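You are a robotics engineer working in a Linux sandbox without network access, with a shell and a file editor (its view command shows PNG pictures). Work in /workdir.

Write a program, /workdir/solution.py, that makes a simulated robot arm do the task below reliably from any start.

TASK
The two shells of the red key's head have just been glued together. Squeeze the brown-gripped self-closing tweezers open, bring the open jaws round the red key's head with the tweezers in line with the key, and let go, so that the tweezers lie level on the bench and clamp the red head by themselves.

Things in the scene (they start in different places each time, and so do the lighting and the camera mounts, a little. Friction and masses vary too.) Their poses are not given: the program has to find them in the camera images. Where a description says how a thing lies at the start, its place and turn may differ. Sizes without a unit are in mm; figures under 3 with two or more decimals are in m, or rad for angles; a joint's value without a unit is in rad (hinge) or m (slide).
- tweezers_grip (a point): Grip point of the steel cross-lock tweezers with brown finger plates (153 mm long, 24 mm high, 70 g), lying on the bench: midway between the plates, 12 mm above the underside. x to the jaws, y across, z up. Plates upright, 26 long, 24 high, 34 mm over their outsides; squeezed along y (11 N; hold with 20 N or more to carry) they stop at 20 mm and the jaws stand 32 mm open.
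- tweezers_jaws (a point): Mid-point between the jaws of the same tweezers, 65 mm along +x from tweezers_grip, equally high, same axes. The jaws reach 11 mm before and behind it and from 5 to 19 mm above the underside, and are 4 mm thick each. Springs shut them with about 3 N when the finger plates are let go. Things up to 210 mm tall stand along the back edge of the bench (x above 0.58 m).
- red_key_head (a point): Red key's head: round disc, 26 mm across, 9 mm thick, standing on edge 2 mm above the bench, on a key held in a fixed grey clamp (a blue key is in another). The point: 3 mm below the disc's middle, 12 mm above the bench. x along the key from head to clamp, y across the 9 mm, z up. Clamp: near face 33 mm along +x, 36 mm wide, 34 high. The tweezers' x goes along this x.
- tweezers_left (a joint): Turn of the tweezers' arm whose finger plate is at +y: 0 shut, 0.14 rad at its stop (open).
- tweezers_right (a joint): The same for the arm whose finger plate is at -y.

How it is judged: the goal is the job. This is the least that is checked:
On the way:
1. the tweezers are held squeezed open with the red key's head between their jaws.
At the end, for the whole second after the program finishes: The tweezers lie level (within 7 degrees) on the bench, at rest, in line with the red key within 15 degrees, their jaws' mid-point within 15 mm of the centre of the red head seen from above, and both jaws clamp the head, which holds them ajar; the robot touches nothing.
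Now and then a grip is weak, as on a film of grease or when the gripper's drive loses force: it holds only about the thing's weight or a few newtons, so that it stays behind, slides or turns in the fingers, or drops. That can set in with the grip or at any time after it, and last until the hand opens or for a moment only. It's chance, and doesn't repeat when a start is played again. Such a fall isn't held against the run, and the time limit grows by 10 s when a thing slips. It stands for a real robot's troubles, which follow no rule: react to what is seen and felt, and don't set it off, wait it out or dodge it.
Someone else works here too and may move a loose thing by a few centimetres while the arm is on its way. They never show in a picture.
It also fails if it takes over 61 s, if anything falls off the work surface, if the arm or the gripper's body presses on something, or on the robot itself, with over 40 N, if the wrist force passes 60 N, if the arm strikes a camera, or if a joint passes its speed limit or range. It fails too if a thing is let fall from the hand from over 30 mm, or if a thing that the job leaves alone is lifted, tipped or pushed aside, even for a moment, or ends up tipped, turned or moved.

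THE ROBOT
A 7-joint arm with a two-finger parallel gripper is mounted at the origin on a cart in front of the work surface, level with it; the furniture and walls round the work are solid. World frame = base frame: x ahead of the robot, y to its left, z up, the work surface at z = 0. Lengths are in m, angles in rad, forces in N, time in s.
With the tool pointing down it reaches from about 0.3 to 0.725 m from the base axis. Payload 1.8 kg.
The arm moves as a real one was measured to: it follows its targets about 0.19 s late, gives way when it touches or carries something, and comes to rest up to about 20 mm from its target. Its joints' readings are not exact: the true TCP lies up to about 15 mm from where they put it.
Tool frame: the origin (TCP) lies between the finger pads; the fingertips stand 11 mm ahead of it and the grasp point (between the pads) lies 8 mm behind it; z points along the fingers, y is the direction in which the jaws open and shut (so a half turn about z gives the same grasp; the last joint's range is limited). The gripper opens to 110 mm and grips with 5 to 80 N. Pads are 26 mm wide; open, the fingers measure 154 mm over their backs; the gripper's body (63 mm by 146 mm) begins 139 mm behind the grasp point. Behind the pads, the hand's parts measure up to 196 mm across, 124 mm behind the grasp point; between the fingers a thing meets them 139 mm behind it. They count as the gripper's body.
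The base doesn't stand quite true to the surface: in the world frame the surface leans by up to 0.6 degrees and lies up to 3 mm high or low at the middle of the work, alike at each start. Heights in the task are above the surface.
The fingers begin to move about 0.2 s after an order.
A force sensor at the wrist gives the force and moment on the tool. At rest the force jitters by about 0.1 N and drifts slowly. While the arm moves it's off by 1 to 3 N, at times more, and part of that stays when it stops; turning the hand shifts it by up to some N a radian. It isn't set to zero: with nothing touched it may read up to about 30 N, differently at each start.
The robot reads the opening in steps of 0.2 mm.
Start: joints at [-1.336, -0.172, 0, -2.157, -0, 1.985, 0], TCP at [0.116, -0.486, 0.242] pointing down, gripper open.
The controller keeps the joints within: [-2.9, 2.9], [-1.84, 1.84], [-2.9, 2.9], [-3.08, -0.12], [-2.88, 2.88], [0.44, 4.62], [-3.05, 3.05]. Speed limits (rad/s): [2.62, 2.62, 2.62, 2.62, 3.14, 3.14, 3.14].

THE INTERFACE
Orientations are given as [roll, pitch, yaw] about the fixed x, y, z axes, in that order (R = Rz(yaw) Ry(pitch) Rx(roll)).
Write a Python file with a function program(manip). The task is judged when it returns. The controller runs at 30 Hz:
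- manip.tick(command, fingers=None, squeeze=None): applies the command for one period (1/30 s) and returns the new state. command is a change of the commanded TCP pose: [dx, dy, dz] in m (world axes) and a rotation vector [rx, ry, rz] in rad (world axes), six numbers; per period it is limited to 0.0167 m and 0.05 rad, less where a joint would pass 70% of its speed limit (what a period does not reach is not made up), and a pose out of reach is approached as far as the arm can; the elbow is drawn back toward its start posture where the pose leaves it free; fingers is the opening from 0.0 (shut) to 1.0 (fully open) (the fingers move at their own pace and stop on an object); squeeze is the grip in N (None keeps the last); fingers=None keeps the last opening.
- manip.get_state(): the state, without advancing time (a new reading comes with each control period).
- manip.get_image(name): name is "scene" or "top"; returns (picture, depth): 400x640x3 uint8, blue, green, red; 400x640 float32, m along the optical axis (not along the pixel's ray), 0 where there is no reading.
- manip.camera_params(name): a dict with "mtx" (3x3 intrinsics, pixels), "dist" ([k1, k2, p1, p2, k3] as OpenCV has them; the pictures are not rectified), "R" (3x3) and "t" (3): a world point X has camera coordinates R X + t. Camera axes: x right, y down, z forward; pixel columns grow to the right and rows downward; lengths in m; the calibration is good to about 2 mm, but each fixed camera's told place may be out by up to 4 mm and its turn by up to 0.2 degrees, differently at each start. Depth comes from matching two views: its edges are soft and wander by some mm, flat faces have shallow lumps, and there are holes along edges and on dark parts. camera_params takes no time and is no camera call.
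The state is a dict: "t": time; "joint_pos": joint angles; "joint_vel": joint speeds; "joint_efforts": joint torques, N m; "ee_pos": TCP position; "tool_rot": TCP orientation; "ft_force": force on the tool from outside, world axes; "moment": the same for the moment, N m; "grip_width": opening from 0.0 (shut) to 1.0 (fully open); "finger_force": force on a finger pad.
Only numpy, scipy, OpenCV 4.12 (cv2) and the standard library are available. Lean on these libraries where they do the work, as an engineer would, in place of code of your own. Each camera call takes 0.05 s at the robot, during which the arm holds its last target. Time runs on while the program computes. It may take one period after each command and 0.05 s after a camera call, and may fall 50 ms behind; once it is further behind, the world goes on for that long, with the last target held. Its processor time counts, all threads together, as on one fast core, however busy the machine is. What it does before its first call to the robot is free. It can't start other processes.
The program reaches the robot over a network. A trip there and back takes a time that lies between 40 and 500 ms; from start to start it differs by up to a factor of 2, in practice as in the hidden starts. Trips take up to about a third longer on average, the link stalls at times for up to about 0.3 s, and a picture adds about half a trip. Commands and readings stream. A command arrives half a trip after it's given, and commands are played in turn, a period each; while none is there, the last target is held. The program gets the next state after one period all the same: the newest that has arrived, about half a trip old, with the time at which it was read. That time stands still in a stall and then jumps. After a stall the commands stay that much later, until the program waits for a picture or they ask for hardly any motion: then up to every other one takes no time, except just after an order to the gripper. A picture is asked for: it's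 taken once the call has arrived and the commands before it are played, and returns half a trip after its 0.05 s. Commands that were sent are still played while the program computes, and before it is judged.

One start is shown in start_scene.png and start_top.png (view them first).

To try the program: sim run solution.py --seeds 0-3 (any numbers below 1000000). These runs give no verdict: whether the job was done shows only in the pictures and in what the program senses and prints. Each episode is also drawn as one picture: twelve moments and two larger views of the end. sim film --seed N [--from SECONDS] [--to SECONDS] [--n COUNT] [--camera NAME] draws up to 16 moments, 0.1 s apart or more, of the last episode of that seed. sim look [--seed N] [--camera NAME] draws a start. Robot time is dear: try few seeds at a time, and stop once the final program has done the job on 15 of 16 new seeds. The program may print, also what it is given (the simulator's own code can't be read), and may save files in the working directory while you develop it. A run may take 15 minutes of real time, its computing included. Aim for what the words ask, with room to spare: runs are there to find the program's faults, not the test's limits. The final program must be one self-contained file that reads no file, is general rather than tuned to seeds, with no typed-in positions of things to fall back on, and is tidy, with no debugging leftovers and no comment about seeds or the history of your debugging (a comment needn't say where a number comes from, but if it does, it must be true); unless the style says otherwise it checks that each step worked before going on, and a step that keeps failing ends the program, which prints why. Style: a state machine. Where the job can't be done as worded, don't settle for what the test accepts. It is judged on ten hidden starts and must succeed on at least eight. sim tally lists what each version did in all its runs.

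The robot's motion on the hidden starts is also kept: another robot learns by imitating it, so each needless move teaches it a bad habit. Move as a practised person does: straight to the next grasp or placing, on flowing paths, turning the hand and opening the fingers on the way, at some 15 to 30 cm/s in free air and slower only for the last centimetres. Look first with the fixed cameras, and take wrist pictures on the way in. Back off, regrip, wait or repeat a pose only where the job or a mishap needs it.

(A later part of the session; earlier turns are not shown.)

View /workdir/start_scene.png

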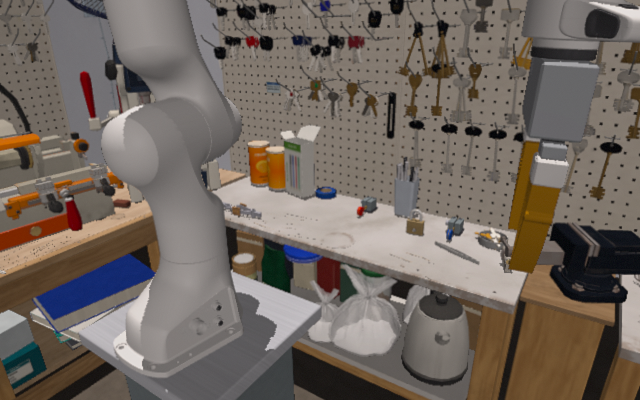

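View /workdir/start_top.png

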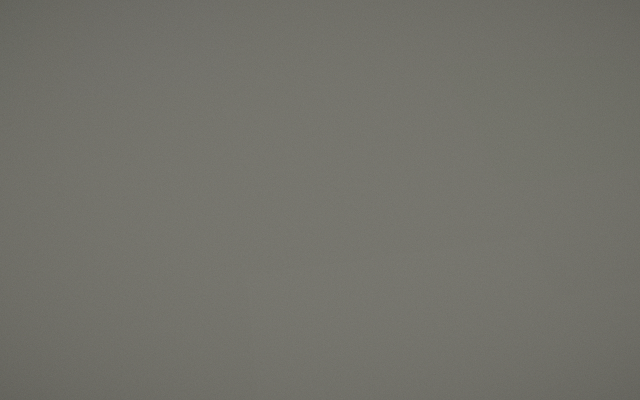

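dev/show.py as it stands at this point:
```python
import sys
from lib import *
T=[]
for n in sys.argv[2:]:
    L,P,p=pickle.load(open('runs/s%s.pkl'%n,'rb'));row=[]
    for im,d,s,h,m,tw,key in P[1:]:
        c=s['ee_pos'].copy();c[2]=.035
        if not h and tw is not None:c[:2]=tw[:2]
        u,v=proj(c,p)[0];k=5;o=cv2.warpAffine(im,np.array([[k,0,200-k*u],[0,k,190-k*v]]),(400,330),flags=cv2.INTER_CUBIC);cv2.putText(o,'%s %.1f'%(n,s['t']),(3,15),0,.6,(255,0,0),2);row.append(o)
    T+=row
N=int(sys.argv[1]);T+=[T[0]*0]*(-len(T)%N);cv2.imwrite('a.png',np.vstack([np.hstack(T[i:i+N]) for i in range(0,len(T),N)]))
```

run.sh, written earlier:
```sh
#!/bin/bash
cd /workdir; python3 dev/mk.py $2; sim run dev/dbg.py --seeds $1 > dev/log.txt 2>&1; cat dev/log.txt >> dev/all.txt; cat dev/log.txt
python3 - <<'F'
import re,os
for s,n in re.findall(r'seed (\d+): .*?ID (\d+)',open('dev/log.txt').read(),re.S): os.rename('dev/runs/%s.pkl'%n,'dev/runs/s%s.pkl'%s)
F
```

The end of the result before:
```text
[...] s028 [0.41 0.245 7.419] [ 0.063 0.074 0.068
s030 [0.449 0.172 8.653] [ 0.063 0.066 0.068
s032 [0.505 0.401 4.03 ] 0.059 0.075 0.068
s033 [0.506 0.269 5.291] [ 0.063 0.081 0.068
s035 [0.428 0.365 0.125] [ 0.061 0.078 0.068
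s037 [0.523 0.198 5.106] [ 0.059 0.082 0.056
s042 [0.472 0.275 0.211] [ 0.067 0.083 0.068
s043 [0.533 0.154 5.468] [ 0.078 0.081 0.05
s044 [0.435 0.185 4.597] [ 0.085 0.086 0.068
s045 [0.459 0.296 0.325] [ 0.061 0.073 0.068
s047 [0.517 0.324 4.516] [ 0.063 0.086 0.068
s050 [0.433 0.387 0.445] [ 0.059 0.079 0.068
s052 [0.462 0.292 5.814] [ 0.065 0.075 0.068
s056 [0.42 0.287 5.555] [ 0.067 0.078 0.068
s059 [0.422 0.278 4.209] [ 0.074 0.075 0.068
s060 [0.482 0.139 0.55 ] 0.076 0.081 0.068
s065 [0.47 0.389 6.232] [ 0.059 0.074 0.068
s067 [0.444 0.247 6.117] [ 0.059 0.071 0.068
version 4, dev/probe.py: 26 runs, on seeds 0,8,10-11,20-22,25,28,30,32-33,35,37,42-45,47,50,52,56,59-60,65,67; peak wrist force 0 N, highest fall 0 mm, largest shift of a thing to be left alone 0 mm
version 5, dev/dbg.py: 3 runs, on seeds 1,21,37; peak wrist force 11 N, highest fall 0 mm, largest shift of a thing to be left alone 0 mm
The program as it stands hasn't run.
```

```bash
cd /workdir/dev; ./run.sh 10,25,30,32,43,47,58,59 | grep -v -e '  hand ' -e drawn -e printed -e 'ID '; python3 show.py 6 10 25 30 32 43 47 58 59; sim tally | tail -2
```

View /workdir/dev/a.png

```text
seed 10: ran (18.46 s, 0.69 s of it while the program computed)
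  peaks (forces smoothed over 0.04 s; joint_speed as a share of its limit): {'wrist_N': 11.5, 'joint_speed': 0.47}
    state survey 0.0 [ 0.116 -0.486  0.241  0.002  0.001 -1.336] 110.026 12.0
    found [ 0.51  -0.17   0.213] [0.4   0.353 4.419] 0.337
    state approach 0.25 [ 0.118 -0.476  0.238  0.032 -0.013 -1.37 ] 110.026 12.0
    relook [0.396 0.348 4.422] [-0.003 -0.006  0.003] 0.263
    refound None
    state grasp 4.258 [ 0.41   0.121  0.11  -0.009  0.008 -1.736] 67.967 15.879
    closing [ -1.613  -4.088  -0.639 -17.923   0.487   8.395] [-3.635 -2.981  6.148]
    held [ 0.001  0.003 -0.009] 1.0
    state carry 8.05 [ 0.4    0.354  0.019 -0.024 -0.02  -1.875] 18.506 13.637
    state aim 11.375 [ 0.438 -0.163  0.087 -0.006 -0.027  0.118] 18.506 15.839
    hold 1.0 [0.001 0.003 0.007] 74.515
    hold -1.0 [ 0.     0.003 -0.832] 172.32
    state lower 11.858 [ 0.442 -0.186  0.084 -0.016 -0.022  0.207] 18.506 15.839
    touch [ 0.677 -0.791 -2.747 -0.516  1.369 -0.001] [-1.544  1.868  5.119]
    state release 14.483 [ 0.446 -0.185  0.023 -0.013 -0.004  0.213] 18.506 15.839
    state check 16.483 [ 0.457 -0.184  0.052 -0.005 -0.024  0.218] 49.966 16.055
    check [ 0.444 -0.185  0.218] 0.863
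    16.9 s: done; the jaws are -3.1 mm along and -0.1 mm across from the head's middle, +0.3 degrees from its line
seed 25: ran (17.22 s, 0.47 s of it while the program computed)
  peaks (forces smoothed over 0.04 s; joint_speed as a share of its limit): {'wrist_N': 9.37, 'joint_speed': 0.19}
    state survey 0.0 [ 0.116 -0.486  0.241  0.002  0.001 -1.336] 110.026 12.0
    found [ 0.388 -0.23   0.146] [0.431 0.261 0.537] 0.338
    state approach 0.308 [ 0.116 -0.48   0.232  0.033 -0.012 -1.369] 110.026 12.0
    relook [0.429 0.261 0.565] [-0.001 -0.     0.028] 0.853
    state grasp 4.25 [0.424 0.129 0.085 0.001 0.006 0.249] 67.967 14.267
    closing [-2.134 -2.883  0.261 -2.244  5.135  1.936] [-0.185 -2.843  1.385]
    held [0.    0.003 0.   ] 1.0
    state carry 7.167 [ 0.431  0.258  0.013 -0.021 -0.012  0.556] 19.515 14.655
    state aim 10.375 [ 0.33  -0.22   0.081  0.005 -0.017  0.14 ] 18.338 14.565
    hold 1.0 [-0.001  0.003 -0.013] 153.809
    hold -1.0 [ 0.002  0.002 -0.858] 301.381
    state lower 10.817 [ 0.327 -0.235  0.078  0.002 -0.007  0.141] 18.338 14.565
    touch [ 0.224 -0.476 -0.02   0.225  0.742 -0.18 ] [-2.201  0.532  4.976]
    state release 13.3 [ 0.332 -0.24   0.017 -0.01  -0.022  0.146] 18.338 14.565
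    state check 15.258 [ 0.338 -0.241  0.053 -0.01  -0.028  0.147] 49.966 15.044
    check [ 0.335 -0.24   0.172] 0.906
    15.7 s: done; the jaws are +10.6 mm along and -0.1 mm across from the head's middle, +1.5 degrees from its line
seed 30: ran (16.1 s, 0.4 s of it while the program computed)
  peaks (forces smoothed over 0.04 s; joint_speed as a share of its limit): {'wrist_N': 5.84, 'joint_speed': 0.44}
    state survey 0.0 [ 0.116 -0.486  0.241  0.002  0.001 -1.336] 110.026 12.0
    found [ 0.57  -0.007 -0.33 ] [0.449 0.172 8.653] 0.342
    state approach 0.208 [ 0.121 -0.474  0.235  0.036 -0.01  -1.367] 110.026 12.0
    relook [0.448 0.172 8.634] [-0.001 -0.001 -0.019] 0.903
    state grasp 4.133 [ 0.438  0.171  0.061 -0.016  0.013 -0.775] 67.967 11.869
    closing [-1.402  0.038  1.703  1.384  8.567  0.971] [-0.244 -1.755 -0.402]
    held [-0.001  0.003 -0.002] -1.0
    state carry 6.083 [ 0.449  0.172  0.015 -0.017 -0.005 -0.778] 18.169 11.869
    state aim 9.917 [ 0.504  0.015  0.065 -0.02  -0.011  2.761] 18.169 11.869
    hold -1.0 [-0.003  0.005 -0.015] 93.476
    hold 1.0 [-0.001  0.003 -0.002] 221.367
    state lower 10.233 [ 0.507  0.013  0.067 -0.015 -0.016  2.797] 18.169 11.869
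    touch [ 1.13  -0.519 -0.912  0.196  5.022 -0.24 ] [-2.953  0.198  6.212]
    state release 12.467 [ 0.507  0.015  0.019 -0.008  0.012  2.811] 18.169 11.869
    state check 14.333 [ 0.516  0.016  0.07  -0.007 -0.013  2.811] 49.966 12.529
    check [ 0.506  0.008 -0.235] 0.922
    14.6 s: done; the jaws are -0.3 mm along and -0.8 mm across from the head's middle, +5.4 degrees from its line
seed 32: ran (16.8 s, 0.54 s of it while the program computed)
  peaks (forces smoothed over 0.04 s; joint_speed as a share of its limit): {'wrist_N': 6.8, 'joint_speed': 0.59}
    state survey 0.0 [ 0.116 -0.486  0.241  0.002  0.001 -1.336] 110.026 12.0
    found [0.489 0.117 0.046] [0.505 0.401 4.03 ] 0.337
    state approach 0.217 [ 0.119 -0.475  0.235  0.031 -0.012 -1.367] 110.026 12.0
    relook [0.505 0.401 4.03 ] [0. 0. 0.] 0.805
    state grasp 4.258 [ 0.466  0.172  0.099 -0.047 -0.032 -2.027] 67.967 12.335
    closing [-1.267 -3.22   0.797 -7.228  4.716 -3.09 ] [-0.168 -0.655 -0.205]
    held [-0.001  0.007 -0.004] 1.0
    state carry 7.5 [ 0.505  0.4    0.014 -0.068 -0.064 -2.26 ] 18.506 11.786
    state aim 10.533 [ 0.426  0.116  0.07  -0.017  0.019 -0.01 ] 18.506 11.204
    hold 1.0 [-0.002  0.008  0.003] 99.782
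    hold -1.0 [-0.017  0.006 -0.082] 230.575
    state lower 10.85 [ 0.426  0.116  0.071 -0.007  0.018  0.026] 18.506 11.204
    touch [-1.526 -1.137 -2.5   -1.061 -1.889  2.997] [-2.688  0.921  6.676]
    state release 13.217 [ 0.425  0.113  0.017 -0.015 -0.002  0.049] 18.506 11.204
    state check 15.05 [ 0.438  0.118  0.063 -0.011 -0.014  0.05 ] 49.966 12.003
    check [0.419 0.109 0.084] 0.913
    15.4 s: done; the jaws are -5.9 mm along and -2.3 mm across from the head's middle, +2.2 degrees from its line
seed 43: ran (14.94 s, 0.39 s of it while the program computed)
  peaks (forces smoothed over 0.04 s; joint_speed as a share of its limit): {'wrist_N': 10.33, 'joint_speed': 0.34}
    state survey 0.0 [ 0.116 -0.486  0.241  0.002  0.001 -1.336] 110.026 12.0
    found [ 0.463 -0.148 -0.13 ] [0.533 0.154 5.468] 0.343
    state approach 0.258 [ 0.121 -0.475  0.237  0.037 -0.014 -1.363] 110.026 12.0
    relook [0.532 0.154 5.505] [-0.001 -0.     0.037] 0.851
    state grasp 4.325 [ 0.523  0.156  0.077  0.164 -0.163 -0.815] 49.966 14.886
    closing [-0.935  0.754  1.88  -0.09   6.561 -7.904] [-1.134 -0.702 -1.08 ]
    held [-0.002  0.014 -0.006] 1.0
    state carry 6.35 [ 0.535  0.154  0.031  0.161 -0.186 -0.796] 19.011 14.886
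    state aim 8.717 [ 0.404 -0.135  0.076  0.005  0.001 -0.176] 18.338 12.166
    hold 1.0 [-0.003  0.014  0.029] 157.285
    hold -1.0 [0.    0.014 0.399] 339.563
    state lower 9.083 [ 0.403 -0.139  0.076  0.004  0.003 -0.153] 18.338 12.166
    touch [-2.065 -0.73   3.096 -4.809  1.393  1.943] [-0.261  1.095  5.105]
    state release 11.233 [ 0.4   -0.141  0.036 -0.009  0.025 -0.128] 18.338 12.166
    state check 13.075 [ 0.41  -0.144  0.06  -0.014  0.014 -0.125] 49.966 12.166
    check [ 0.397 -0.139 -0.132] 0.844
    13.5 s: done; the jaws are -1.8 mm along and +0.0 mm across from the head's middle, -0.1 degrees from its line
seed 47: ran (16.86 s, 0.42 s of it while the program computed)
  peaks (forces smoothed over 0.04 s; joint_speed as a share of its limit): {'wrist_N': 8.79, 'joint_speed': 0.46}
    state survey 0.0 [ 0.116 -0.486  0.241  0.002  0.001 -1.336] 110.026 12.0
    found [ 0.452 -0.293  0.212] [0.517 0.324 4.516] 0.339
    state approach 0.192 [ 0.118 -0.475  0.236  0.035 -0.008 -1.36 ] 110.026 12.0
    relook [0.516 0.323 4.557] [-0.002 -0.001  0.041] 0.831
    state grasp 4.617 [ 0.514  0.323  0.056 -0.046 -0.155 -1.759] 67.967 11.123
    closing [ 0.899  0.459  2.098 -2.768  2.407 -1.281] [ 0.104 -0.433  0.174]
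    held [0.002 0.009 0.001] 1.0
    state carry 6.925 [ 0.518  0.325  0.022 -0.038 -0.153 -1.747] 18.506 11.123
    state aim 10.667 [ 0.381 -0.297  0.085 -0.012 -0.011  0.162] 18.338 12.891
    hold 1.0 [0.001 0.009 0.005] 72.262
    hold -1.0 [-0.     0.01  -0.873] 191.215
    state lower 11.008 [ 0.38  -0.305  0.083 -0.015 -0.007  0.204] 18.338 12.891
    touch [-0.034 -0.695  1.935  0.967  1.908 -0.186] [-0.613  2.537  4.655]
    state release 13.275 [ 0.388 -0.307  0.03  -0.012 -0.002  0.211] 18.338 12.891
    state check 15.042 [ 0.398 -0.311  0.06  -0.013 -0.025  0.221] 49.966 13.202
    check [ 0.393 -0.307  0.217] 0.878
    15.4 s: done; the jaws are +4.0 mm along and -0.8 mm across from the head's middle, +0.3 degrees from its line
seed 58: ran (14.16 s, 0.51 s of it while the program computed)
  peaks (forces smoothed over 0.04 s; joint_speed as a share of its limit): {'wrist_N': 8.69, 'joint_speed': 0.2}; upsets: ['tweezers was moved 17 mm at 3.1 s']
    state survey 0.0 [ 0.116 -0.486  0.241  0.002  0.001 -1.336] 110.026 12.0
    found [ 0.448  0.116 -0.198] [0.428 0.251 6.037] 0.339
    state approach 0.192 [ 0.118 -0.479  0.236  0.03  -0.01  -1.368] 110.026 12.0
    relook [0.418 0.239 5.996] [-0.01  -0.012 -0.041] 0.918
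    refound [0.418 0.239 5.989]
    state grasp 3.908 [ 0.421  0.121  0.094  0.001  0.009 -0.412] 67.967 10.506
    closing [-2.834 -4.044  1.632 -1.764  9.761 -0.333] [-0.411 -0.284 -0.195]
    held [-0.     0.003 -0.001] 1.0
    state carry 6.383 [ 0.418  0.238  0.017 -0.016 -0.004 -0.292] 18.338 10.874
    state aim 7.908 [ 0.393  0.131  0.075 -0.017 -0.009 -0.213] 18.169 10.997
    hold 1.0 [-0.003  0.004  0.011] 120.201
    hold -1.0 [-0.001  0.003 -0.047] 232.111
    state lower 8.192 [ 0.391  0.127  0.077 -0.011 -0.012 -0.209] 18.169 10.997
    touch [-0.058  1.612 -0.622  6.283  2.836 -1.882] [-1.439  1.781  7.412]
    state release 10.608 [ 0.387  0.13   0.019 -0.002  0.007 -0.2  ] 18.169 10.997
    state check 12.442 [ 0.394  0.131  0.074 -0.004 -0.008 -0.198] 49.966 11.515
    check [ 0.385  0.13  -0.178] 0.867
    12.7 s: done; the jaws are -0.1 mm along and +2.7 mm across from the head's middle, +1.2 degrees from its line
seed 59: ran (15.97 s, 0.53 s of it while the program computed)
  peaks (forces smoothed over 0.04 s; joint_speed as a share of its limit): {'wrist_N': 10.55, 'joint_speed': 0.44}; upsets: ['tweezers was moved 15 mm at 3.5 s']
    state survey 0.0 [ 0.116 -0.486  0.241  0.002  0.001 -1.336] 110.026 12.0
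    found [0.4   0.129 0.26 ] [0.422 0.278 4.209] 0.335
    state approach 0.192 [ 0.118 -0.477  0.234  0.032 -0.011 -1.367] 110.026 12.0
    relook [0.419 0.263 4.206] [-0.003 -0.015 -0.004] 0.883
    refound [0.42  0.263 4.194]
    state grasp 4.017 [ 0.42   0.142  0.097 -0.01   0.009 -1.961] 67.967 10.672
    closing [-2.565 -2.378  0.439 -2.354 10.546 -0.941] [-0.176 -1.002  0.114]
    held [-0.     0.002 -0.007] 1.0
    state carry 6.767 [ 0.421  0.262  0.014 -0.022 -0.01  -2.086] 18.338 11.696
    state aim 9.658 [ 0.343  0.114  0.069 -0.011 -0.003  0.184] 18.169 11.696
    hold 1.0 [-0.003  0.005 -0.014] 119.326
    hold -1.0 [-0.014  0.002 -0.206] 255.987
    state lower 10.008 [ 0.341  0.113  0.071  0.001 -0.008  0.237] 18.169 11.696
    touch [-0.131 -0.492 -2.558 -0.753 -0.131  5.929] [-2.832  0.571 12.053]
    state release 12.433 [ 0.34   0.112  0.015 -0.009 -0.02   0.266] 18.169 11.696
    state check 14.267 [ 0.349  0.114  0.071 -0.012 -0.034  0.263] 49.966 11.986
    check [0.335 0.11  0.291] 0.685
    14.5 s: done; the jaws are -2.4 mm along and +1.2 mm across from the head's middle, +1.8 degrees from its line
8 run
version 6, dev/dbg.py: 8 runs, on seeds 10,25,30,32,43,47,58-59; peak wrist force 12 N, highest fall 0 mm, largest shift of a thing to be left alone 0 mm
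The program as it stands hasn't run.
```

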